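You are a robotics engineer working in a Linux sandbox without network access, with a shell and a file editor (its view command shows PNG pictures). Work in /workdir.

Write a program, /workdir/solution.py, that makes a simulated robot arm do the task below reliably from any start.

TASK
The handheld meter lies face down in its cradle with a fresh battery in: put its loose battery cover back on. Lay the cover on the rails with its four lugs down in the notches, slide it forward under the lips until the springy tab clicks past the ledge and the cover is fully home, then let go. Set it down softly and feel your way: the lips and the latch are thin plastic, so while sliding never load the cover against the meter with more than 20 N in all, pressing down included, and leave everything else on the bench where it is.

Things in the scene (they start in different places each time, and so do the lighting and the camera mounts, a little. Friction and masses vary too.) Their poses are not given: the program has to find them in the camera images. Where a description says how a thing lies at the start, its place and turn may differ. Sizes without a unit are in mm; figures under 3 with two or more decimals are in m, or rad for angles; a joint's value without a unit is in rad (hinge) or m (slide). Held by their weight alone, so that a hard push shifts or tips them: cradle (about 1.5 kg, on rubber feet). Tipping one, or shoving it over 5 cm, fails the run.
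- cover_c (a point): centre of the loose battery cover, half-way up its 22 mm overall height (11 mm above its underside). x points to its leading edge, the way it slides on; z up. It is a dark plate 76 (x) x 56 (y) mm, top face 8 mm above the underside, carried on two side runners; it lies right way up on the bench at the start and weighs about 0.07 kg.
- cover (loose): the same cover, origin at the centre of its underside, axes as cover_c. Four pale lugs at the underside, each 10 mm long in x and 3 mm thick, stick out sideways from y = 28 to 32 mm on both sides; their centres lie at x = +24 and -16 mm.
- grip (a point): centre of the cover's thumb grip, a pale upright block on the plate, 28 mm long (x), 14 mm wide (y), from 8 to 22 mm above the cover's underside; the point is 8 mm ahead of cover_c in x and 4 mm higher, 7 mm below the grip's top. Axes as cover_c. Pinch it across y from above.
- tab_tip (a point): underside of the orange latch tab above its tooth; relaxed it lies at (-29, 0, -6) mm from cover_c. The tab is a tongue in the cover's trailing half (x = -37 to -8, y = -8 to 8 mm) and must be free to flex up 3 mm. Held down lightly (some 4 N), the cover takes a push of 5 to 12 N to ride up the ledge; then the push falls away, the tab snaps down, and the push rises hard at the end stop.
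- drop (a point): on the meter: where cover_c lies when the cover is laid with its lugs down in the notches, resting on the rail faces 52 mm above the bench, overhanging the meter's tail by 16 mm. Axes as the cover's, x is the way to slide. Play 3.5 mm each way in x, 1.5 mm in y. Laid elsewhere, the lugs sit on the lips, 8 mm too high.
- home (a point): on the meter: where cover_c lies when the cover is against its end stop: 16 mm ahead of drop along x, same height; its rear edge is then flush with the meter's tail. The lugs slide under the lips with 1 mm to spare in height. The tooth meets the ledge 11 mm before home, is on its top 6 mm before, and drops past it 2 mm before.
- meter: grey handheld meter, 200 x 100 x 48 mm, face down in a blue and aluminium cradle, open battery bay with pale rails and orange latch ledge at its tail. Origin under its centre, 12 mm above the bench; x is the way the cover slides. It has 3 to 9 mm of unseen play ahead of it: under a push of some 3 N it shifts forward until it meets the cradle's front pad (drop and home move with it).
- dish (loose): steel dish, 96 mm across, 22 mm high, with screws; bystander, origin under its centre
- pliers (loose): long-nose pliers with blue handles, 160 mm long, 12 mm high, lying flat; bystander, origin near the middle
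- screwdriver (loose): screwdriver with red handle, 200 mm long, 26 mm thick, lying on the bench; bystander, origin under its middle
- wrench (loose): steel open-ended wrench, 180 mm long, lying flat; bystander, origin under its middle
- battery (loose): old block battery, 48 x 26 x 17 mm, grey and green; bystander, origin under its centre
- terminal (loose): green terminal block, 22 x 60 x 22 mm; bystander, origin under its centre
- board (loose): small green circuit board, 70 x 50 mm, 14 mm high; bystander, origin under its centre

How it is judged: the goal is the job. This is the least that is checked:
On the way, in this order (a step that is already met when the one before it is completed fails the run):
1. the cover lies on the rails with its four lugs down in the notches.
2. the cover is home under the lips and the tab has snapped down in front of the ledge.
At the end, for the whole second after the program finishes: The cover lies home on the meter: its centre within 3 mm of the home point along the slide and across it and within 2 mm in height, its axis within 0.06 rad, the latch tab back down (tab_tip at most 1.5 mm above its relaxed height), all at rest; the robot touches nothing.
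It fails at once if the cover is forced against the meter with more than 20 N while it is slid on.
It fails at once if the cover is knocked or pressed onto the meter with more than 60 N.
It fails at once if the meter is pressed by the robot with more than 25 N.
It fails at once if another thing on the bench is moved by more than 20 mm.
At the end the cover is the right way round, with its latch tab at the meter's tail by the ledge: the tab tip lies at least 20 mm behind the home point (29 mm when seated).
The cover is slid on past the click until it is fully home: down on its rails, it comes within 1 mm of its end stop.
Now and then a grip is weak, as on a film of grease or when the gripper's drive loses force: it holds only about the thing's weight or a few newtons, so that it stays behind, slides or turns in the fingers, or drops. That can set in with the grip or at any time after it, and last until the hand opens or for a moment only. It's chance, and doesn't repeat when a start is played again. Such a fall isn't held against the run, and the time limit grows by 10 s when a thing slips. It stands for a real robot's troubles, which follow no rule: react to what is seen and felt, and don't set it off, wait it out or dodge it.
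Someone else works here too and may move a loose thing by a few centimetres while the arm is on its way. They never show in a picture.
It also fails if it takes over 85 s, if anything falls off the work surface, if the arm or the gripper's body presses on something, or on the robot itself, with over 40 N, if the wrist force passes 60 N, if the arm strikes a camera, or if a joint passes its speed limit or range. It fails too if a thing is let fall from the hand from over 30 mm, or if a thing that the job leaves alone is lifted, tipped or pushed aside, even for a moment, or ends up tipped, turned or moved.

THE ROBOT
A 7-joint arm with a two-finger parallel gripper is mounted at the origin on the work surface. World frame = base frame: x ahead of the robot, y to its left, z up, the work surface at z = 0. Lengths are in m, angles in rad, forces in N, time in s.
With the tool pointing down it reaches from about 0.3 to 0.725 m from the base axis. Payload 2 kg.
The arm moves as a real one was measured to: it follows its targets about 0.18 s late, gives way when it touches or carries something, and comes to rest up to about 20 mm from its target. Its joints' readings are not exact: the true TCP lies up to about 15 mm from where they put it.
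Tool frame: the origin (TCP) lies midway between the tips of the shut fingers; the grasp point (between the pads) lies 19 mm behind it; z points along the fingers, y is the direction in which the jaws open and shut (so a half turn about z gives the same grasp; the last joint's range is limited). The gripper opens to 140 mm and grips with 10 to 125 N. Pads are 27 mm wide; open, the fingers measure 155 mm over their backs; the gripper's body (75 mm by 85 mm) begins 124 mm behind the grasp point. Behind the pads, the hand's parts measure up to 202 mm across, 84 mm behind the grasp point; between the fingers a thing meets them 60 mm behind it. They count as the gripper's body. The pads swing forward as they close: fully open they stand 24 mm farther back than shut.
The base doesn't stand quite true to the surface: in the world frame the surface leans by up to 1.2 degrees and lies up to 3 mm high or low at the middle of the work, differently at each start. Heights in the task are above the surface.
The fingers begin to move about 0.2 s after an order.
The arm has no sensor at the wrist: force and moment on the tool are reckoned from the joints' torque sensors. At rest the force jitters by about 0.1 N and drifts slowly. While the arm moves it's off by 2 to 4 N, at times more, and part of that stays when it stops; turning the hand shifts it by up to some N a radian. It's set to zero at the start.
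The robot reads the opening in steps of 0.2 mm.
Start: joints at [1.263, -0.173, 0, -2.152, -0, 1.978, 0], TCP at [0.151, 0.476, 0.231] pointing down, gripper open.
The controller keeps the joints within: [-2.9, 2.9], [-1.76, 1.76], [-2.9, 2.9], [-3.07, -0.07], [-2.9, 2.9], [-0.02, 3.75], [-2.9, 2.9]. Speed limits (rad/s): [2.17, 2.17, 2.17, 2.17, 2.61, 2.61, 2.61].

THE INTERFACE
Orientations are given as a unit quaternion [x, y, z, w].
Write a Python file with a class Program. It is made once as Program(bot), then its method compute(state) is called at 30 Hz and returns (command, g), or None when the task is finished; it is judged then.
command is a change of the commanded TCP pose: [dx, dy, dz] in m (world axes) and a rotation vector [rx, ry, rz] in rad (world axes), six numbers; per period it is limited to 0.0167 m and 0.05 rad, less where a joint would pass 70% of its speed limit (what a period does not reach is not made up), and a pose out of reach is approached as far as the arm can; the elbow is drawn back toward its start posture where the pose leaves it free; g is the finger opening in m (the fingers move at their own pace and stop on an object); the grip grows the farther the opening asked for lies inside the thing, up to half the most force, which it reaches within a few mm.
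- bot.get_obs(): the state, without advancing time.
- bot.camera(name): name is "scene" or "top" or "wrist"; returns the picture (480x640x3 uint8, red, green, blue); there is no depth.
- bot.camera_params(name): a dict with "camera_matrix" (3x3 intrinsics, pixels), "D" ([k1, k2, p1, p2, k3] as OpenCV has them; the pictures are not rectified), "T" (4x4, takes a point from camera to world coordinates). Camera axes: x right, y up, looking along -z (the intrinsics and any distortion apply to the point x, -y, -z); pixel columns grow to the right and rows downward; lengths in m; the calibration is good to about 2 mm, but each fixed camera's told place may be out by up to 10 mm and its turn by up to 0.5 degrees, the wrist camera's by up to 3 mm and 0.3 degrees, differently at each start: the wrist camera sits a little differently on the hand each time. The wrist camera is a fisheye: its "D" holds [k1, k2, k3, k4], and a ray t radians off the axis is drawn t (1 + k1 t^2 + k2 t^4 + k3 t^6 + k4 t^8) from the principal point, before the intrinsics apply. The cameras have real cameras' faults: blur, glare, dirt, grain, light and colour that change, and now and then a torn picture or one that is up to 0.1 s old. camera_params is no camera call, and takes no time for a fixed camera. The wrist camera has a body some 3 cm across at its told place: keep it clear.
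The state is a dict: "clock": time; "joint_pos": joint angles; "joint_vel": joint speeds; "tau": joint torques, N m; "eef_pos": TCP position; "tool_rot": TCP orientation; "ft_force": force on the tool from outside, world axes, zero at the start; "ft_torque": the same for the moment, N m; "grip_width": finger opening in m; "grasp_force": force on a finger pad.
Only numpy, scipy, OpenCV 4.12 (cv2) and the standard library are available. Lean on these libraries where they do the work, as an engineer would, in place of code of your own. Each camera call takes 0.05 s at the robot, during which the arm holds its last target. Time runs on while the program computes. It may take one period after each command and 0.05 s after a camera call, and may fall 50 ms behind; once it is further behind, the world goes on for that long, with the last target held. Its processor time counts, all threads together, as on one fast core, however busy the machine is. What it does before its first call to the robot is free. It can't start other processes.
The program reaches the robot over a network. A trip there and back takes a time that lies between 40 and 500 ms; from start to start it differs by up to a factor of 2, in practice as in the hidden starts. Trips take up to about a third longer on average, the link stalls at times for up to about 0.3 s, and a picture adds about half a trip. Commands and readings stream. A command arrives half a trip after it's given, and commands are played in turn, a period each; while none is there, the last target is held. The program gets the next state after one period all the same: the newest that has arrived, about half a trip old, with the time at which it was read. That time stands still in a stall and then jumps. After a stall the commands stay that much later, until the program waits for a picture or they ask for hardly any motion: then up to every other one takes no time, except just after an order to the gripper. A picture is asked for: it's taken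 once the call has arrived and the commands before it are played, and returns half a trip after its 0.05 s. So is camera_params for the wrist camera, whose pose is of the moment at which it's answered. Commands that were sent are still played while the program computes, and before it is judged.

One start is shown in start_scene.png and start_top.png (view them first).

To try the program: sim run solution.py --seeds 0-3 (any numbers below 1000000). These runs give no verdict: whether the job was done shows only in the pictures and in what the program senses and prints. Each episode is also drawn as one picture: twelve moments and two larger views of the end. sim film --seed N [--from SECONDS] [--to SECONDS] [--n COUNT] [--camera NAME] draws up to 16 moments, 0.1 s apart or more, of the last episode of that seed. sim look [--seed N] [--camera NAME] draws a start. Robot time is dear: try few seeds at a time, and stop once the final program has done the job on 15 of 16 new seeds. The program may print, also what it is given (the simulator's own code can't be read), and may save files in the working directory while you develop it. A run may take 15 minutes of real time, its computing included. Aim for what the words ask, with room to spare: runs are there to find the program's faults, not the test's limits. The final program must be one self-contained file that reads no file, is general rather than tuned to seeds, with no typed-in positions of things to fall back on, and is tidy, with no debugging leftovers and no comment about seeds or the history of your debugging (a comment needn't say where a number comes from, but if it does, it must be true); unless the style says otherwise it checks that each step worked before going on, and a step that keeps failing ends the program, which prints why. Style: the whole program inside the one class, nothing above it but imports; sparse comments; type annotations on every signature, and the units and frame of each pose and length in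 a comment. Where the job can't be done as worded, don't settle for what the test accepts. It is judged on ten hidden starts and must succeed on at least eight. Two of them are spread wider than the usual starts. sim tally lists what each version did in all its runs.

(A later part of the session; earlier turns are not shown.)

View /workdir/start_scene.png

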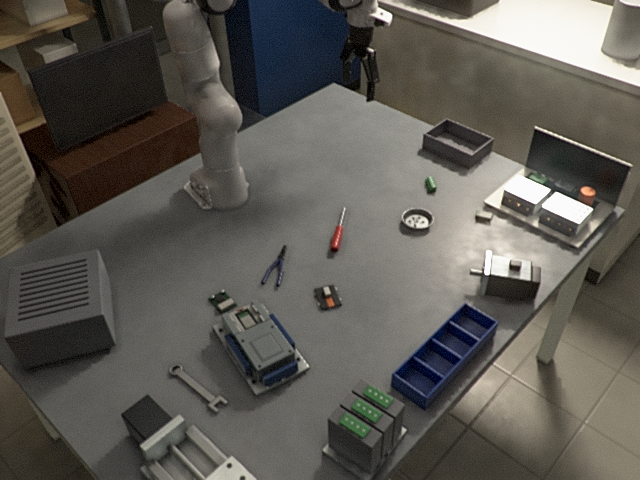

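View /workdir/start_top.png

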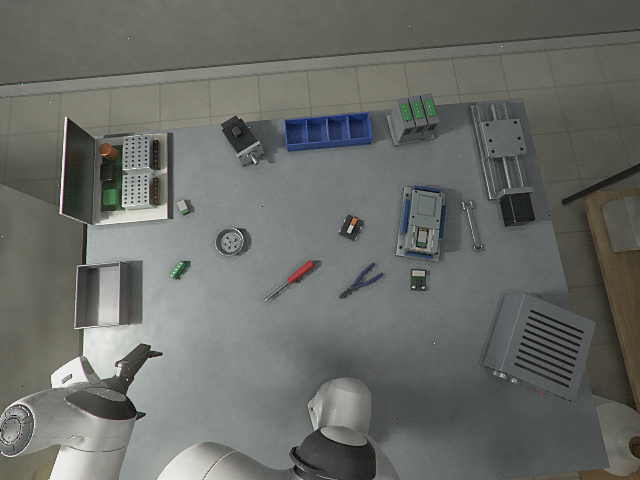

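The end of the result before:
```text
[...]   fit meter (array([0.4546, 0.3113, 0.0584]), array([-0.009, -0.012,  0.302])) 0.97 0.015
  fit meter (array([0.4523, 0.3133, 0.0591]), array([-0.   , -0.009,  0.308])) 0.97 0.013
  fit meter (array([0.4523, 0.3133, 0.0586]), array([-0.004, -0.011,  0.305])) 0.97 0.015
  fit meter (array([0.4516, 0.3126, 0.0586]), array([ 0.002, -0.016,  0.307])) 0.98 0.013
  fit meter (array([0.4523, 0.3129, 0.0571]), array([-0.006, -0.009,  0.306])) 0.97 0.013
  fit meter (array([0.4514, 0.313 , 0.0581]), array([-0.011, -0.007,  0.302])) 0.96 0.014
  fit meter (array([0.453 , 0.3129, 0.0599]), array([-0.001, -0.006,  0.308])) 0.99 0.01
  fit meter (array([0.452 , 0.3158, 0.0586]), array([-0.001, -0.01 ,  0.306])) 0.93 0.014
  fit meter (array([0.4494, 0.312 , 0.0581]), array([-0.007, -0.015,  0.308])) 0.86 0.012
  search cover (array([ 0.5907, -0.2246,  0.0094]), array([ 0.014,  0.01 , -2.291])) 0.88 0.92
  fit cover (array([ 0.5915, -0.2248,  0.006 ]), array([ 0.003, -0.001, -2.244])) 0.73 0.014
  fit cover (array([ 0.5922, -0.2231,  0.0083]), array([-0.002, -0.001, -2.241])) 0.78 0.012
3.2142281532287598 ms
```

```bash
cd /workdir; python3 - <<'E'
s=open('solution.py').read()
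a=s.index("        best, best_score = middle, -1.0");b=s.index("            if score > best_score:")
s=s[:a]+'''        disc = cv2.getStructuringElement(cv2.MORPH_ELLIPSE, (2 * half + 1,) * 2).astype(np.float32)
        contrast = (cv2.filter2D(plane ** 2, -1, disc) - cv2.filter2D(plane, -1, disc) ** 2 / disc.sum()).sum(2)
        contrast = np.sqrt(contrast[half:-half, half:-half] + .004 * disc.sum())
        best, best_score = middle, -1.0
        for angle in np.arange(-turn, turn, 2.2 / half):
            warp = cv2.getRotationMatrix2D((size, size), np.degrees(angle), 1e-3 / cell)
            warp[:, 2] += half - size
            template = cv2.warpAffine(drawing, warp, disc.shape, borderMode=cv2.BORDER_REPLICATE)
            template = (template - template[disc > 0].mean(0)) * disc[..., None]
            match = sum(cv2.matchTemplate(plane[..., k], template[..., k], cv2.TM_CCORR) for k in range(2))
            _, score, _, (column, row) = cv2.minMaxLoc(match / (contrast * np.linalg.norm(template)))
'''+s[b:]
s=s.replace("(.25, .55), .004, np.pi)","(.25, .55), .006, np.pi)")
open('solution.py','w').write(s)
E
python3 dev/t3.py | grep search
cat > dev/arm.py <<'E'
from common import *
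import sys; sys.path.insert(0,'.')
from solution import Program
from collections import deque
Kq=np.diag([40,30,50,25,35,25,10.]);Kx=np.diag([400,400,400,15,15,15.]);Kd=np.diag([4,6,5,5,3,2,1.]);Kxd=np.diag([37,37,37,2,2,2.])
def fk(q):
    T=frames(q)[-1].copy();T[:3,3]+=T[:3,2]*.3509;return T
class Arm:
    def __init__(s,rng,trip=4):
        s.q=np.array([1.263,-.173,0,-2.152,0,1.978,0]);s.v=np.zeros(7);s.qc=s.q.copy();s.t=0
        s.f=np.array([.6,.85,.6,1.15,.85,.72,.47])*rng.uniform(.8,1.25,7);s.b=np.array([-.3,-.4,-.3,1,0,0,0])*rng.uniform(0,1.3,7)
        s.cq=deque([np.zeros(6)]*(trip//2+1));s.sq=deque([s.obs()]*(trip-trip//2));s.out=s.obs()
    def obs(s):
        T=fk(s.q);return dict(clock=s.t,joint_pos=s.q.copy(),eef_pos=T[:3,3],tool_rot=R.from_matrix(T[:3,:3]).as_quat(),ft_force=np.zeros(3),grip_width=.014)
    def get_obs(s): return s.out
    def camera_params(s,n): return dict(T=np.eye(4))
    def step(s,c):
        s.cq.append(c);c=s.cq.popleft();T=fk(s.qc);Tt=Program.shifted(T,c)
        for it in range(2):
            T=fk(s.qc);J=jac(s.qc,T[:3,3]);Jp=np.linalg.pinv(J);z=np.zeros(7);z[2]=-s.qc[2]*.009
            s.qc=s.qc+Jp@Program.twist(Tt,T)+(np.eye(7)-Jp@J)@z
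        F=frames(s.q);J=jac(s.q,fk(s.q)[:3,3]);M=np.eye(7)*.1
        for k,m,p in((3,6,F[3][:3,3]),(5,4,F[4][:3,3]),(7,2,F[6][:3,3]+F[6][:3,2]*.12)):
            Jk=jac(s.q,p)[:3];Jk[:,k:]=0;M+=m*Jk.T@Jk
        K=Kq+J.T@Kx@J;D=Kd+J.T@Kxd@J;h=1/150;A=M+h*D
        for i in range(5):
            r=M@s.v+h*(K@(s.qc-s.q)-s.b);v=s.v
            for it in range(8):
                for j in range(7):
                    x=r[j]-A[j]@v+A[j,j]*v[j];v[j]=np.sign(x)*max(abs(x)-h*s.f[j],0)/A[j,j]
            s.q=s.q+h*v
        s.t+=1/30;s.sq.append(s.obs());s.out=s.sq.popleft();return s.out
def trial(seed,**kw):
    rng=np.random.default_rng(seed);a=Arm(rng,int(rng.choice([3,4,6])));p=Program(a);rec=[];res=[]
    for k,v in kw.items(): setattr(p,k,v)
    p.meter=p.pose((rng.uniform(.42,.58),rng.uniform(-.3,.3),.052),(rng.normal()*.01,rng.normal()*.01,rng.uniform(-.4,.4)))
    def job():
        yield from p.travel(p.over(p.meter,(.07,-.2,.04)));yield from p.travel(p.placing(.03))
        yield from p.glide(p.placing(.021),.03);yield from p.settle(.0006,.006,.8)
        p.meter=p.meter@p.pose((.0005,rng.normal()*.0005,0),(0,0,rng.normal()*.002))
        yield from p.glide(p.placing(.014),.015);t=a.t;yield from p.settle(.0006,.006,2.5);res.append(a.t-t)
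        for c in p.touch_down(.017):
            yield c
            e=p.twist(fk(a.q),p.placing(0));e=np.r_[e[:3]@p.meter[:3,:3],e[3:]@p.meter[:3,:3]]
            if 0<e[2]<.009: res.append(e)
    p.job=job();s=a.get_obs()
    while (o:=p.compute(s)) is not None:
        s=a.step(o[0]);rec.append(p.twist(fk(a.q),p.goal))
    return res[0],abs(np.array(res[1:])).max(0)*1e3,np.array(rec)
if __name__=='__main__':
    from multiprocessing import Pool
    import functools
    for kw in [{},dict(TRIM_GAIN=2.0),dict(FRICTION=Program.FRICTION*0),dict(FRICTION=Program.FRICTION*.7),dict(JOINT_SLACK=Program.JOINT_SLACK*2)]:
        r=Pool(4).map(functools.partial(trial,**kw),range(16));E=np.array([x[1] for x in r])
        print(list(kw),np.mean([x[0] for x in r]).round(2),E.mean(0).round(1),E.max(0).round(1))
        if not kw: plot([(f'{i}',np.arange(200)/30,np.clip(r[i][2][-200:]*[1e3,1e3,1e3,200,200,200],-6,6)) for i in range(5)],'pics/t2.png')
E
OMP_NUM_THREADS=1 python3 dev/arm.py
```

View /workdir/pics/t2.png

```text
  search meter (array([ 0.5545, -0.3191,  0.052 ]), array([ 0.   ,  0.   , -0.392])) 0.63 0.24
  search cover (array([0.586, 0.375, 0.   ]), array([ 0.   ,  0.   , -1.235])) 0.84 0.65
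  search meter (array([0.4342, 0.3198, 0.052 ]), array([0.   , 0.   , 0.378])) 0.72 0.23
  search cover (array([ 0.58 , -0.204,  0.   ]), array([ 0.   ,  0.   , -2.115])) 0.82 0.55
  search meter (array([0.4508, 0.3116, 0.052 ]), array([0.   , 0.   , 0.275])) 0.6 0.47
  search cover (array([ 0.5907, -0.2246,  0.0094]), array([ 0.014,  0.009, -2.291])) 0.86 0.2
[] 1.83 [1.  1.6 8.8 1.9 1.9 5.2] [2.2 2.5 9.  3.8 3.8 8.5]
['TRIM_GAIN'] 2.05 [1.1 2.  8.9 1.9 2.3 5.6] [2.  2.6 9.  3.2 7.5 9.2]
['FRICTION'] 1.17 [0.9 0.4 8.8 1.4 2.5 1.3] [2.  1.8 9.  4.6 4.9 5.5]
['FRICTION'] 1.07 [1.  1.  8.9 2.1 1.8 3.8] [1.9 1.6 9.  4.  3.7 7.2]
['JOINT_SLACK'] 1.1 [1.  1.  8.8 2.3 1.6 3.4] [1.7 1.6 9.  4.8 3.4 8.9]
```

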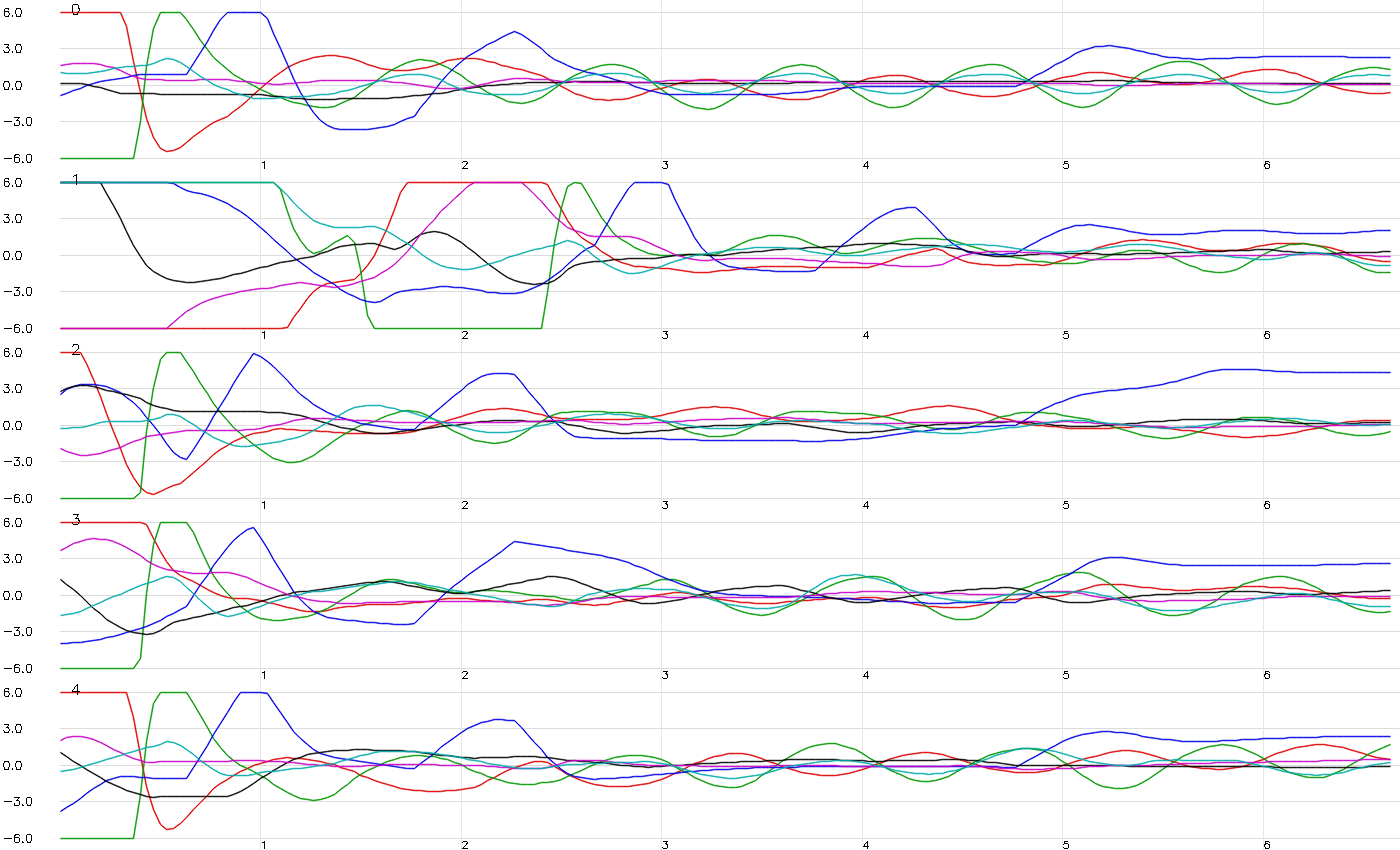

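```bash
cd /workdir; python3 - <<'E'
s=open('dev/arm.py').read()
a=s.index("    for kw in [");b=s.index("\n",a)
s=s[:a]+'''    F=Program.FRICTION*[0,1,0,1,1,1,1];S=Program.JOINT_SLACK
    for kw in [dict(FRICTION=F),dict(FRICTION=F,JOINT_SLACK=S*2),dict(FRICTION=F*.75,JOINT_SLACK=S*2),dict(FRICTION=F*.75,JOINT_SLACK=S*2,TRIM_GAIN=1.9),dict(FRICTION=F*.75,JOINT_SLACK=S*3,TRIM_GAIN=1.9),dict(FRICTION=F*0,TRIM_GAIN=2),dict(FRICTION=F*.75+[.1,0,.1,0,0,0,0],JOINT_SLACK=S*2,TRIM_GAIN=1.6)]:'''+s[b:]
s=s.replace("range(16)","range(32)")
open('dev/arm.py','w').write(s)
E
OMP_NUM_THREADS=1 python3 dev/arm.py
```

```text
['FRICTION'] 0.58 [0.8 0.4 8.8 2.2 1.6 2.5] [1.4 1.  9.  4.3 3.7 6. ]
['FRICTION', 'JOINT_SLACK'] 0.57 [0.8 0.4 8.8 2.2 1.5 2.7] [1.5 1.1 9.  4.6 3.4 6.7]
['FRICTION', 'JOINT_SLACK'] 0.69 [0.8 0.4 8.8 2.  1.6 2.5] [1.3 1.2 9.  3.1 2.9 6.5]
['FRICTION', 'JOINT_SLACK', 'TRIM_GAIN'] 0.76 [0.9 0.4 8.8 1.9 1.9 2.4] [1.6 0.9 9.  3.5 3.4 6.2]
['FRICTION', 'JOINT_SLACK', 'TRIM_GAIN'] 0.75 [0.9 0.4 8.8 1.5 1.5 2.1] [1.8 0.9 9.  2.5 3.5 6.8]
['FRICTION', 'TRIM_GAIN'] 1.63 [0.9 0.4 8.9 1.5 2.7 0.9] [1.9 1.7 9.  5.9 7.8 7. ]
['FRICTION', 'JOINT_SLACK', 'TRIM_GAIN'] 0.71 [0.8 0.4 8.8 2.1 1.7 2.3] [1.4 1.  9.  3.8 4.1 5.7]
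```

```bash
cd /workdir; python3 - <<'E'
s=open('solution.py').read()
s=s.replace("FRICTION = np.array([.4, .65, .4, .8, .65, .55, .36])  # N m, a little under the joints' own","FRICTION = np.array([0, .5, 0, .6, .5, .42, .27])  # N m made up for; help makes joints 1 and 3 hunt")
s=s.replace("np.array([1, 1, 1, 1.5, 3, 3, 4]) * 1e-3","np.array([3, 3, 3, 4, 8, 8, 10]) * 1e-3").replace("TRIM_GAIN = 1.4","TRIM_GAIN = 1.7")
open('solution.py','w').write(s)
E
cat > dev/wrap.py <<'E'

import pickle, time, sys
Base = Program
class Program(Base):
    def __init__(s, bot):
        s.log=[]; s.fits=[]; s.views=[]; s.tops=[]; s.phase=''
        super().__init__(bot)
    def stack(s):
        g=s.job; n=[]
        while g is not None and hasattr(g,'gi_code'): n.append(g.gi_code.co_name); g=g.gi_yieldfrom
        return '/'.join(n[1:])
    def compute(s, st):
        try: r=super().compute(st)
        except Exception:
            import traceback; traceback.print_exc(file=sys.stdout); r=None
        ph=s.stack()
        if ph.split('/')[0]!=s.phase.split('/')[0]: print(f"[{st['clock']:.1f}] {ph}")
        s.phase=ph
        s.log.append(dict(st,goal=s.goal,sent=s.sent,trim=s.trim,phase=ph,g=s.opening,meter=s.meter.copy(),tare=getattr(s,'tare',np.zeros(3))))
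        if r is None or st['clock']>84 and len(s.log)%30==0:
            key=f"{s.tops[0]['T'][0,3]*1e4:.0f}_{s.tops[0]['T'][1,3]*1e4:.0f}"; print('LOG',key)
            pickle.dump(dict(log=s.log,fits=s.fits,views=s.views,tops=s.tops),open(f'data/r_{key}.pkl','wb'))
        return r
    def look(s):
        v=super().look(); s.views.append({k:x for k,x in v.items() if k!='smooth'}|dict(t=s.state['clock'],state=s.state)); return v
    def search(s,v,*a):
        r=super().search(v,*a)
        if 'hand' not in v: s.tops.append(v)
        s.fits.append(dict(kind='search',thing=a[0],T=r[0].copy(),q=r[1],view=len(s.views)-1,t=s.state['clock'],by='')); return r
    def fit(s,v,thing,guess,spread,reach):
        r=super().fit(v,thing,guess,spread,reach)
        s.fits.append(dict(kind='fit',thing=thing,T=r[0].copy(),q=r[1],view=len(s.views)-1,t=s.state['clock'],guess=guess.copy(),spread=spread,reach=reach,screens=list(v['screens']),by=sys._getframe(1).f_code.co_name+'<'+sys._getframe(2).f_code.co_name)); return r
    def push(s,a):
        p=super().push(a); f=s.state['ft_force']-s.tare
        print(f"   t={s.state['clock']:.1f} on={np.round(s.on_meter()*1e3,1)} held={np.round(s.held[:3,3]*1e3,1)} push={p:.1f} ft={np.round(f@s.meter[:3,:3],1)} q={s.fits[-2]['q']:.2f},{s.fits[-1]['q']:.2f}"); return p
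E
cat > dev/go.sh <<'E'
cat solution.py dev/wrap.py $2 > dev/logged.py; sim run dev/logged.py --seeds $1
E
cat > dev/show.py <<'E'
from common import *
import sys
d=pickle.load(open(f'data/r_{sys.argv[1]}.pkl','rb'))
eul=lambda T:R.from_matrix(T[:3,:3]).as_euler('xyz')*1e3
np.set_printoptions(precision=1)
if 'f' in sys.argv[2]:
  for f in d['fits']:
    H=d['views'][f['view']]['hand'] if f['view']>=0 else np.eye(4);h=np.linalg.inv(H@np.diag([1,-1,-1,1]))@f['T']
    print(f"{f['t']:.1f} v{f['view']} {f['kind']} {f['thing']} q={f['q']:.2f}",f['T'][:3,3]*1e3,eul(f['T']),'hand',h[:3,3]*1e3,eul(h),f['by'])
L=d['log'];ph=''
if 'p' in sys.argv[2]:
  o=[]
  for l in L:
    if l['phase']!=ph: ph=l['phase'];o.append(f"{l['clock']:.1f} {ph}")
  print(' | '.join(o))
if len(sys.argv)>3:
  L=[l for l in L if float(sys.argv[3])<l['clock']<float(sys.argv[4])]
  A=lambda k:np.array([l[k] for l in L]);t=A('clock');M=L[0]['meter'];Rm=M[:3,:3]
  P=(A('eef_pos')-M[:3,3])@Rm*1e3;G=(A('goal')[:,:3,3]-M[:3,3])@Rm*1e3
  rot=(R.from_quat(A('tool_rot'))*R.from_matrix(A('goal')[:,:3,:3]).inv()).as_rotvec()@Rm*1e3
  plot([('x goal,meas',t,np.c_[G[:,0],P[:,0]]),('y',t,np.c_[G[:,1],P[:,1]]),('z',t,np.c_[G[:,2],P[:,2]]),('rot err',t,rot),('F',t,(A('ft_force')-L[-1]['tare'])@Rm),('M',t,A('ft_torque')@Rm),('width,gforce',t,np.c_[A('grip_width')*1e3,A('grasp_force')])],'pics/t2.png',h=160)
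E
bash dev/go.sh 1
```

```text
seed 1: ran (44.79 s, 0.84 s of it while the program computed)
  peaks (forces smoothed over 0.04 s; joint_speed as a share of its limit): {'wrist_N': 8.4, 'joint_speed': 0.29}
  printed:
    [0.1] survey_meter/travel
    [4.9] find_cover/travel
    [8.3] pick/pinch/travel
    The cover stayed behind.
    [16.4] find_cover/travel
    [17.2] pick/pinch/travel
    [23.8] lay
    [33.2] slide/set_fingers
       t=34.9 on=[-14.5   0.5   3.1] held=[-10.1   1.6   7.4] push=0.9 ft=[-0.5 -0.7  2.7] q=0.62,0.96
       t=35.6 on=[-12.7  -0.3   3.5] held=[-10.3   2.    6.9] push=2.5 ft=[-2.7 -0.2  3.3] q=0.57,0.88
       t=37.1 on=[-9.5  0.1  3.8] held=[-9.8  1.5  6.9] push=3.7 ft=[-3.3 -0.8  3.8] q=0.62,0.91
       t=38.6 on=[-6.7  0.   4.2] held=[-9.5  1.6  6.8] push=3.6 ft=[-2.2 -0.9  3. ] q=0.51,0.90
       t=39.5 on=[-1.3 -1.2  3.4] held=[-10.    1.8   6.7] push=3.6 ft=[-3.5 -1.3  2.4] q=0.83,0.95
       t=40.3 on=[-1.3 -1.2  3.6] held=[-10.    1.8   6.6] push=5.3 ft=[-4.8 -1.7  3.3] q=0.83,0.91
       t=40.9 on=[-1.3 -1.2  3.7] held=[-10.    1.8   6.5] push=6.7 ft=[-5.6 -1.5  3.5] q=0.83,0.91
    [40.7] let_go/release
    The cover is home.
    [43.1] 
    LOG 2774_108
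seed 1 drawn, picture: /workdir/pics/film_4_1.png
1 run
```

```bash
cd /workdir; python3 dev/show.py 2774_108 fp 26 43
```

View /workdir/pics/film_4_1.png

View /workdir/pics/t2.png

```text
0.1 v-1 search meter q=0.72 [434.2 319.8  52. ] [  0.    0.  378.4] hand [ 434.2 -319.8  -52. ] [3141.6    0.  -378.4] 
0.1 v-1 search cover q=0.82 [ 580. -204.    0.] [    0.      0.  -2114.9] hand [580. 204.   0.] [3141.6    0.  2114.9] 
2.9 v0 search meter q=0.70 [451.8 313.9  52. ] [  0.    0.  311.7] hand [-42.   -8.4 -84.7] [  8.1  -0.9 -86.7] 
2.9 v0 fit meter q=0.98 [452.1 314.3  58.1] [ -3.1 -10.1 303.9] hand [-41.6  -8.2 -78.6] [  5.  -11.  -94.6] survey_meter<run
4.1 v1 fit meter q=0.94 [453.8 314.   59.8] [ -4.8  -8.9 302.9] hand [-69.7 -31.9 -26.8] [  8.6  -0.9 -18.8] see_meter<survey_meter
5.1 v2 fit meter q=0.93 [449.9 315.5  57.2] [-16.2 -10.4 309.2] hand [-81.7  35.3 -33.4] [-12.6  -3.9  16.7] see_meter<survey_meter
8.6 v3 search cover q=0.83 [ 590.8 -224.5   10.7] [   14.2     1.5 -2195.6] hand [-47.6  25.2 -81.6] [  1.    5.  -98.7] 
8.6 v3 fit cover q=0.71 [ 591.3 -224.7    5.1] [    9.8    -8.2 -2240.7] hand [-47.8  25.6 -87.3] [  -3.6   -5.2 -143.6] spot_cover<find_cover
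10.3 v4 fit cover q=0.78 [ 593.9 -224.4    5.3] [    4.4    -8.4 -2243.1] hand [ -8.1  -0.4 -30.7] [ -7.7 -10.1   3.6] see_cover<pinch
14.5 v5 fit cover q=0.83 [ 594.6 -225.     6.4] [    9.6    -7.5 -2245.6] hand [-8.  -1.9 -8.2] [-0.4  0.4 -3.6] see_held<pick
17.4 v6 search cover q=0.85 [ 596.1 -226.3   10.8] [   14.1     2.  -2230.5] hand [-61.4  -8.2 -83.8] [-1.2  5.1 40. ] 
17.4 v6 fit cover q=0.74 [ 596.4 -226.7    5.8] [   -3.5    -8.7 -2238.6] hand [-61.2  -7.7 -88.9] [-18.8  -5.6  32.2] spot_cover<find_cover
18.9 v7 fit cover q=0.88 [ 597.3 -228.1    8.1] [   -1.7   -15.2 -2240. ] hand [ -7.5  -3.3 -29.3] [-6.8 -8.2  5.7] see_cover<pinch
22.5 v8 fit cover q=0.85 [ 599.  -227.1    6.3] [    4.1   -12.4 -2241. ] hand [-9.8 -1.8 -8.6] [-0.1  0.4 -2.3] see_held<pick
27.3 v9 fit cover q=0.72 [433.1 310.4  83.9] [-12.8 -27.1 287.9] hand [-10.   -1.7  -7.6] [-0.4 -7.9  0.7] see_held<lay
27.6 v10 fit meter q=0.85 [453.6 312.8  58. ] [-10.5  -9.6 305.7] hand [  9.8  -4.6 -33.7] [ 3.   9.3 18.8] see_meter<lay
29.0 v11 fit cover q=0.60 [439.8 307.9  77. ] [-16.7 -12.7 312.4] hand [-10.   -1.7  -8. ] [-0.4 -2.4  3. ] see_held<lay
29.2 v12 fit meter q=0.86 [453.2 312.7  58.4] [-10.5  -9.6 306.6] hand [  4.2  -1.1 -26.7] [ 5.3  0.4 -1.9] see_meter<lay
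33.4 v13 fit cover q=0.65 [438.2 307.9  60.8] [-10.6  -9.7 292.6] hand [-10.   -2.   -7.2] [-0.9 -0.3 -9.9] see_both<lay
33.4 v13 fit meter q=0.98 [452.5 313.   58.2] [-10.4  -9.4 307.3] hand [ 5.2 -1.3 -9.9] [-0.6 -0.1  4.9] see_both<lay
34.3 v14 fit cover q=0.60 [438.2 309.   61. ] [-10.4  -9.5 299.5] hand [-10.   -1.8  -7.5] [-2.   1.1 -2.7] see_both<slide
34.3 v14 fit meter q=0.95 [452.7 313.   58.3] [-10.4  -9.4 304.9] hand [  4.9  -2.2 -10.4] [-2.   1.2  2.7] see_both<slide
34.9 v15 fit cover q=0.62 [439.3 309.2  61.2] [-10.4  -9.4 310. ] hand [-10.1  -1.6  -7.4] [-2.4  1.8  6.4] see_both<slide
34.9 v15 fit meter q=0.96 [453.4 313.   58.2] [-10.3  -9.3 306.4] hand [  4.4  -2.1 -10.5] [-2.3  1.9  2.8] see_both<slide
35.6 v16 fit cover q=0.57 [441.  309.   61.7] [-10.4  -9.5 293.8] hand [-10.3  -2.   -6.9] [-2.9  2.7 -8.1] see_both<slide
35.6 v16 fit meter q=0.88 [453.  313.2  58.4] [-10.3  -9.2 307.2] hand [  2.4  -1.6 -10.3] [-2.7  2.9  5.2] see_both<slide
36.2 v17 fit cover q=0.49 [442.4 309.8  61.8] [-10.3  -9.3 300.3] hand [-10.2  -1.8  -6.9] [-2.3  1.9 -1.2] see_both<slide
36.2 v17 fit meter q=0.90 [453.  313.3  58.5] [-10.2  -9.2 307.2] hand [  0.9  -1.5 -10.3] [-2.2  2.   5.7] see_both<slide
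36.5 v18 fit cover q=0.49 [442.6 309.9  61.8] [-10.3  -9.3 301.7] hand [-10.   -1.8  -6.9] [-2.   1.1  0.2] see_both<slide
36.5 v18 fit meter q=0.89 [452.7 313.1  58.4] [-10.2  -9.1 307.6] hand [  0.5  -1.6 -10.4] [-1.8  1.2  6.1] see_both<slide
37.1 v19 fit cover q=0.62 [444.8 310.8  62.5] [-10.4  -9.2 309.9] hand [-9.8 -1.5 -6.9] [-2.7  3.1  8. ] see_both<slide
37.1 v19 fit meter q=0.91 [454.  313.5  58.8] [-10.2  -9.1 306.7] hand [ -0.3  -1.6 -10.7] [-2.6  3.2  4.7] see_both<slide
37.8 v20 fit cover q=0.30 [447.4 311.6  62.8] [-10.4  -9.  312.4] hand [-9.5 -1.5 -6.6] [-2.4  0.5 10.3] see_both<slide
37.8 v20 fit meter q=0.88 [453.9 313.5  58.5] [-10.2  -9.1 306.6] hand [ -2.8  -1.6 -10.9] [-2.3  0.5  4.5] see_both<slide
38.0 v21 fit cover q=0.41 [448.1 311.8  62.7] [-10.4  -9.1 311.3] hand [-9.5 -1.5 -6.7] [-2.5  0.9  9.3] see_both<slide
38.0 v21 fit meter q=0.89 [454.5 313.7  58.5] [-10.2  -9.1 306.8] hand [ -2.8  -1.6 -11. ] [-2.4  0.9  4.8] see_both<slide
38.6 v22 fit cover q=0.51 [450.4 312.4  62.6] [-10.3  -9.1 308. ] hand [-9.5 -1.6 -6.8] [-2.6  2.   6.7] see_both<slide
38.6 v22 fit meter q=0.90 [456.8 314.4  58.5] [-10.2  -9.1 307.1] hand [ -2.8  -1.6 -11. ] [-2.5  2.   5.8] see_both<slide
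39.3 v23 fit cover q=0.46 [453.5 313.2  62.8] [-10.2  -9.1 308.3] hand [-9.5 -1.6 -6.7] [-1.9  0.9  6.8] see_both<slide
39.3 v23 fit meter q=0.93 [459.4 315.   58.5] [-10.1  -9.1 306.9] hand [ -3.3  -1.6 -11. ] [-1.8  0.9  5.4] see_both<slide
39.5 v24 fit cover q=0.83 [455.7 313.   61.8] [-10.1  -9.2 299.6] hand [-10.   -1.8  -6.7] [-1.7  0.6 -2.1] see_both<slide
39.5 v24 fit meter q=0.95 [456.6 314.4  58.4] [-10.1  -9.1 309.1] hand [ -8.6  -0.6 -10.1] [-1.6  0.6  7.4] see_both<slide
40.3 v25 fit cover q=0.83 [455.7 313.   62. ] [-10.   -9.2 297.4] hand [-10.   -1.8  -6.6] [-1.4 -0.1 -4.5] see_both<slide
40.3 v25 fit meter q=0.91 [456.7 314.5  58.3] [-10.1  -9.1 308.5] hand [ -8.7  -0.6 -10.2] [-1.3 -0.1  6.6] see_both<slide
40.9 v26 fit cover q=0.83 [455.8 313.   62.1] [-10.   -9.2 298.6] hand [-10.   -1.8  -6.5] [-1.2 -0.1 -3.4] see_both<slide
40.9 v26 fit meter q=0.91 [456.7 314.5  58.3] [-10.   -9.1 308.5] hand [ -8.7  -0.6 -10.2] [-1.1 -0.1  6.6] see_both<slide
43.3 v27 fit cover q=0.63 [455.  315.3  60.7] [ -9.7  -9.6 305.7] hand [-18.1  -5.2 -30.2] [-3.9 13.5 -2.5] see_both<let_go
43.3 v27 fit meter q=0.92 [456.7 314.2  58.4] [ -9.9  -9.3 308.2] hand [-16.9  -6.8 -32.6] [-4.1 13.8 -0.1] see_both<let_go
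0.1 survey_meter/travel | 2.3 survey_meter/travel/wait | 2.6 survey_meter/travel | 3.5 survey_meter/travel/wait | 3.8 survey_meter/travel | 4.6 survey_meter/travel/wait | 4.9 find_cover/travel | 8.0 find_cover/travel/wait | 8.3 pick/pinch/travel | 9.1 pick/pinch/travel/wait | 9.5 pick/pinch/settle | 10.0 pick/pinch/glide | 10.9 pick/pinch/settle | 12.0 pick/pinch/touch_down | 13.5 pick/pinch/set_fingers | 14.3 pick/rise | 14.9 pick/rise_to/rise | 15.8 pick/set_fingers | 16.4 find_cover/travel | 16.8 find_cover/travel/wait | 17.2 pick/pinch/travel | 18.0 pick/pinch/travel/wait | 18.4 pick/pinch/settle | 18.7 pick/pinch/glide | 19.5 pick/pinch/settle | 20.0 pick/pinch/touch_down | 21.7 pick/pinch/set_fingers | 22.3 pick/rise | 22.9 pick/rise_to/rise | 23.8 lay | 27.1 lay/glide | 27.9 lay/settle | 28.7 lay/glide | 29.6 lay/settle | 30.7 lay/touch_down | 32.5 lay/set_fingers | 33.2 slide/set_fingers | 34.1 slide | 40.7 let_go/release | 41.5 let_go/release/set_fingers | 42.1 let_go/release/rise | 42.7 let_go/wait | 43.1
```

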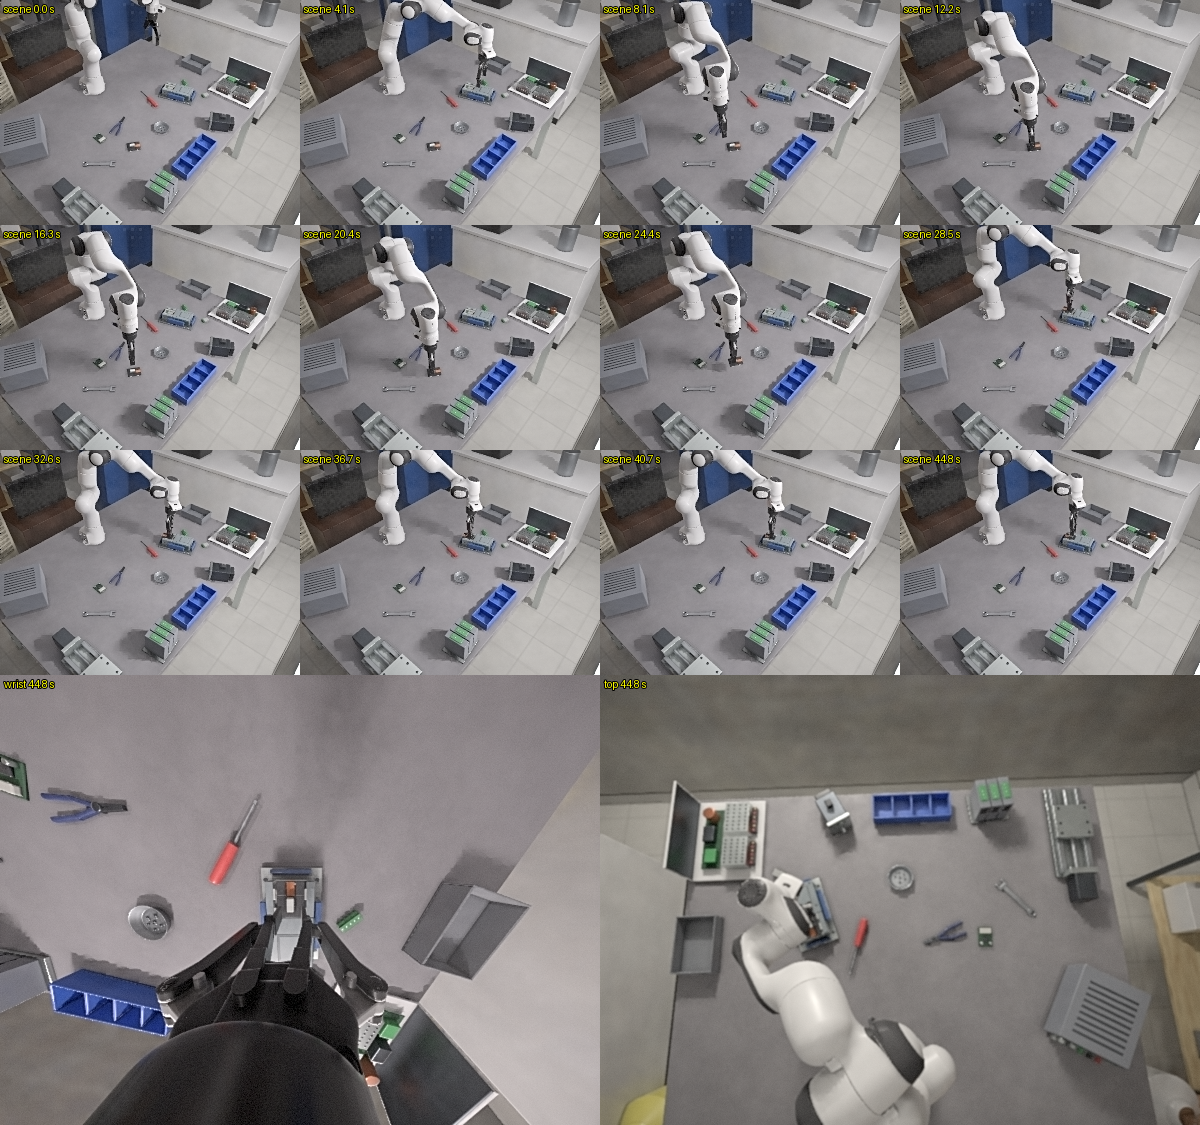

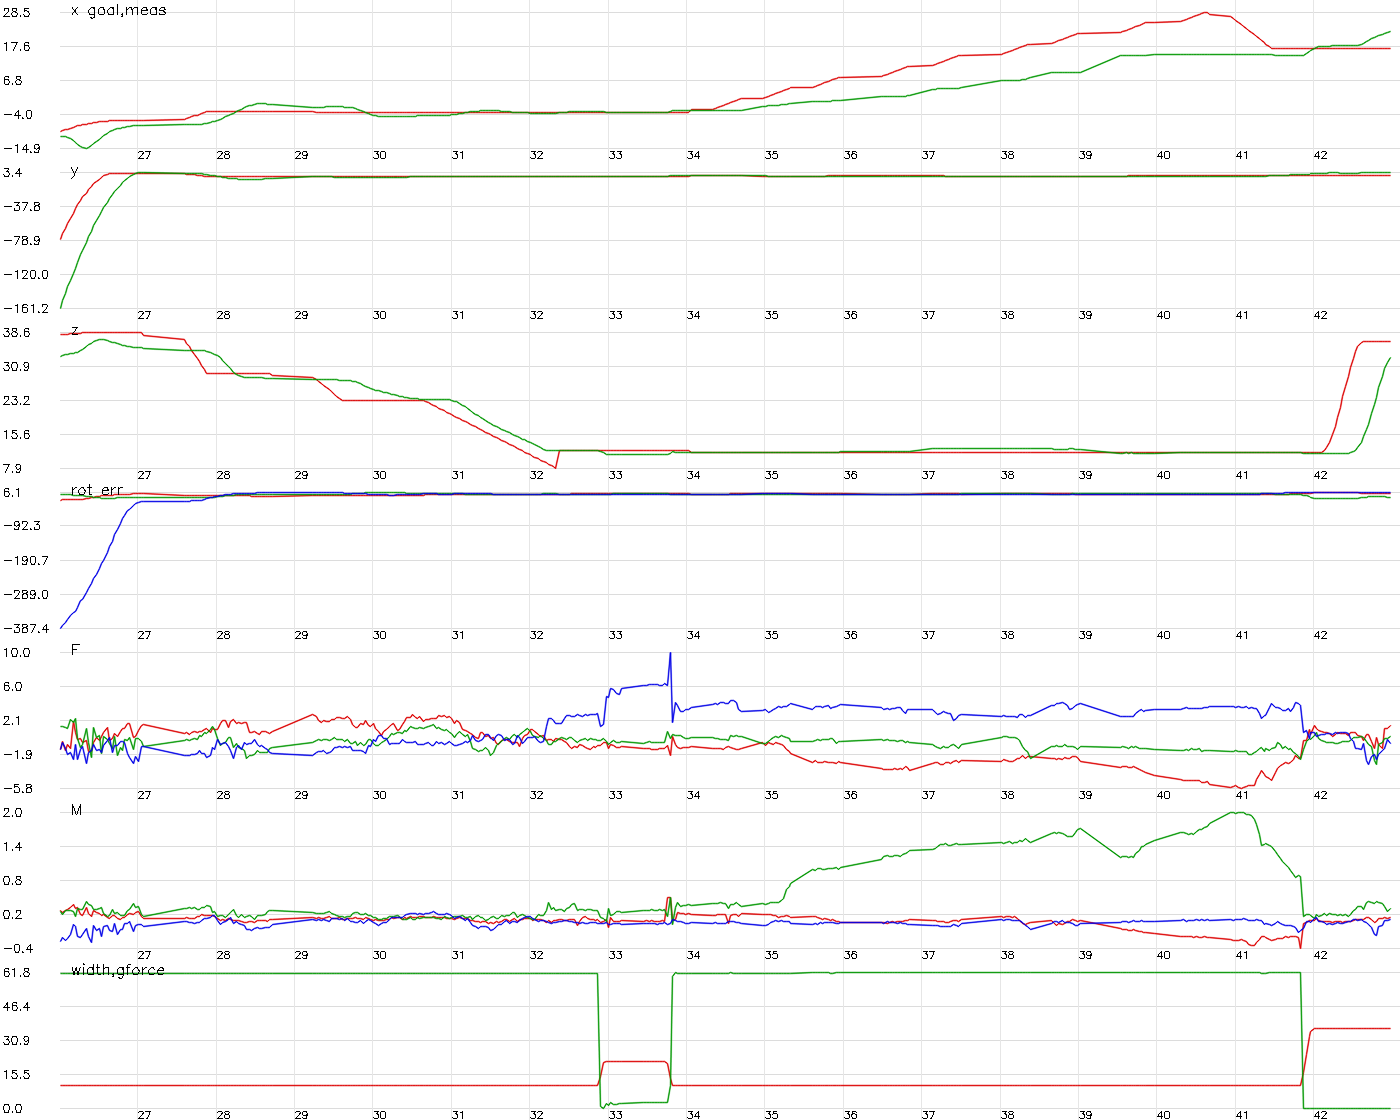

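```bash
cd /workdir; cat > dev/ov.py <<'E'
from common import *
import sys; sys.path.insert(0,'.')
from solution import Program as P
def tile(d,i,over=True,k=5,box=(240,195,125,115)):
    v=d['views'][i];x0,y0,w,h=box;im=v['image'][y0:y0+h,x0:x0+w].astype(np.float32)
    im=cv2.resize(np.clip(im*230/np.percentile(im,98),0,255).astype(np.uint8),None,fx=k,fy=k,interpolation=cv2.INTER_CUBIC)
    for f in d['fits']:
        if over and f['view']==i and f['kind']=='fit':
            e=P.edge_points(P.METER_EDGES if f['thing']=='meter' else P.COVER_EDGES)[:,:3]
            e=e[~P.hidden(dict(v,screens=f['screens']),f['T'],e)]
            for u in P.project(v,f['T'],e): cv2.circle(im,tuple(((u-[x0,y0]+.5)*k).astype(int)),1,(255,0,0) if f['thing']=='meter' else (0,255,0),-1)
    cv2.putText(im,f"v{i} {v['t']:.1f}",(4,16),0,.6,(255,255,0),2);return im
if __name__=='__main__':
    d=pickle.load(open(f'data/r_{sys.argv[1]}.pkl','rb'));ids=[int(x) for x in sys.argv[2].split(',')];ids+=ids[-1:]*(-len(ids)%3)
    save('pics/t.png',np.vstack([np.hstack([tile(d,i,len(sys.argv)<4) for i in ids[r:r+3]]) for r in range(0,len(ids),3)]))
E
python3 dev/ov.py 2774_108 8,11,13,20,26,27; python3 -c "
import pickle
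d=pickle.load(open('data/r_2774_108.pkl','rb'))
print([(round(l['clock'],1),round(l['grip_width']*1e3,1),round(l['grasp_force'])) for l in d['log'] if 13.4<l['clock']<16.5][::2])
print([(round(l['clock'],1),round(l['grip_width']*1e3,1),round(l['grasp_force'])) for l in d['log'] if 21<l['clock']<42][::12])"
```

View /workdir/pics/t.png

```text
[(13.4, 36.0, 1), (13.5, 36.0, 1), (13.6, 36.0, 2), (13.6, 36.0, 2), (13.7, 36.0, 2), (13.8, 36.0, 3), (13.8, 36.0, 3), (13.9, 22.0, 2), (13.9, 10.4, 60), (14.0, 10.4, 62), (14.1, 12.3, 30), (14.2, 13.8, 5), (14.2, 14.0, 2), (14.3, 14.0, 2), (14.6, 14.0, 3), (14.7, 14.0, 3), (14.7, 14.0, 3), (14.8, 14.0, 1), (14.9, 14.0, 1), (14.9, 14.0, 0), (15.0, 14.0, 1), (15.1, 13.8, 1), (15.1, 13.8, 2), (15.2, 13.8, 2), (15.3, 13.8, 2), (15.3, 13.8, 2), (15.4, 9.3, 0), (15.5, 8.0, 0), (15.5, 8.0, 0), (15.6, 8.0, 0), (15.7, 8.0, 0), (15.7, 8.0, 0), (15.8, 8.0, 0), (15.9, 8.0, 0), (15.9, 8.0, 0), (16.0, 8.0, 0), (16.1, 8.0, 0), (16.1, 14.0, 0), (16.2, 30.3, 0), (16.3, 36.0, 0), (16.3, 36.0, 0), (16.4, 36.0, 0), (16.5, 36.0, 0)]
[(21.0, 36.0, 0), (21.4, 36.0, 1), (21.8, 36.0, 1), (22.2, 10.4, 61), (22.9, 10.4, 61), (23.3, 10.4, 61), (23.7, 10.4, 61), (24.1, 10.4, 61), (24.5, 10.4, 61), (24.9, 10.4, 61), (25.3, 10.4, 61), (25.7, 10.4, 61), (26.1, 10.4, 61), (26.5, 10.4, 61), (26.9, 10.4, 61), (27.8, 10.4, 61), (28.2, 10.4, 61), (28.6, 10.4, 61), (29.4, 10.4, 61), (29.8, 10.4, 61), (30.2, 10.4, 61), (30.6, 10.4, 61), (31.0, 10.4, 61), (31.4, 10.4, 61), (31.8, 10.4, 61), (32.2, 10.4, 61), (32.6, 10.4, 61), (33.0, 20.9, 2), (33.7, 20.9, 2), (34.3, 10.4, 61), (35.0, 10.4, 61), (35.6, 10.4, 61), (36.5, 10.4, 61), (37.1, 10.4, 62), (38.0, 10.4, 62), (38.7, 10.4, 62), (39.5, 10.4, 61), (39.9, 10.4, 61), (40.6, 10.4, 61), (41.3, 10.4, 61), (41.7, 10.4, 61)]
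```

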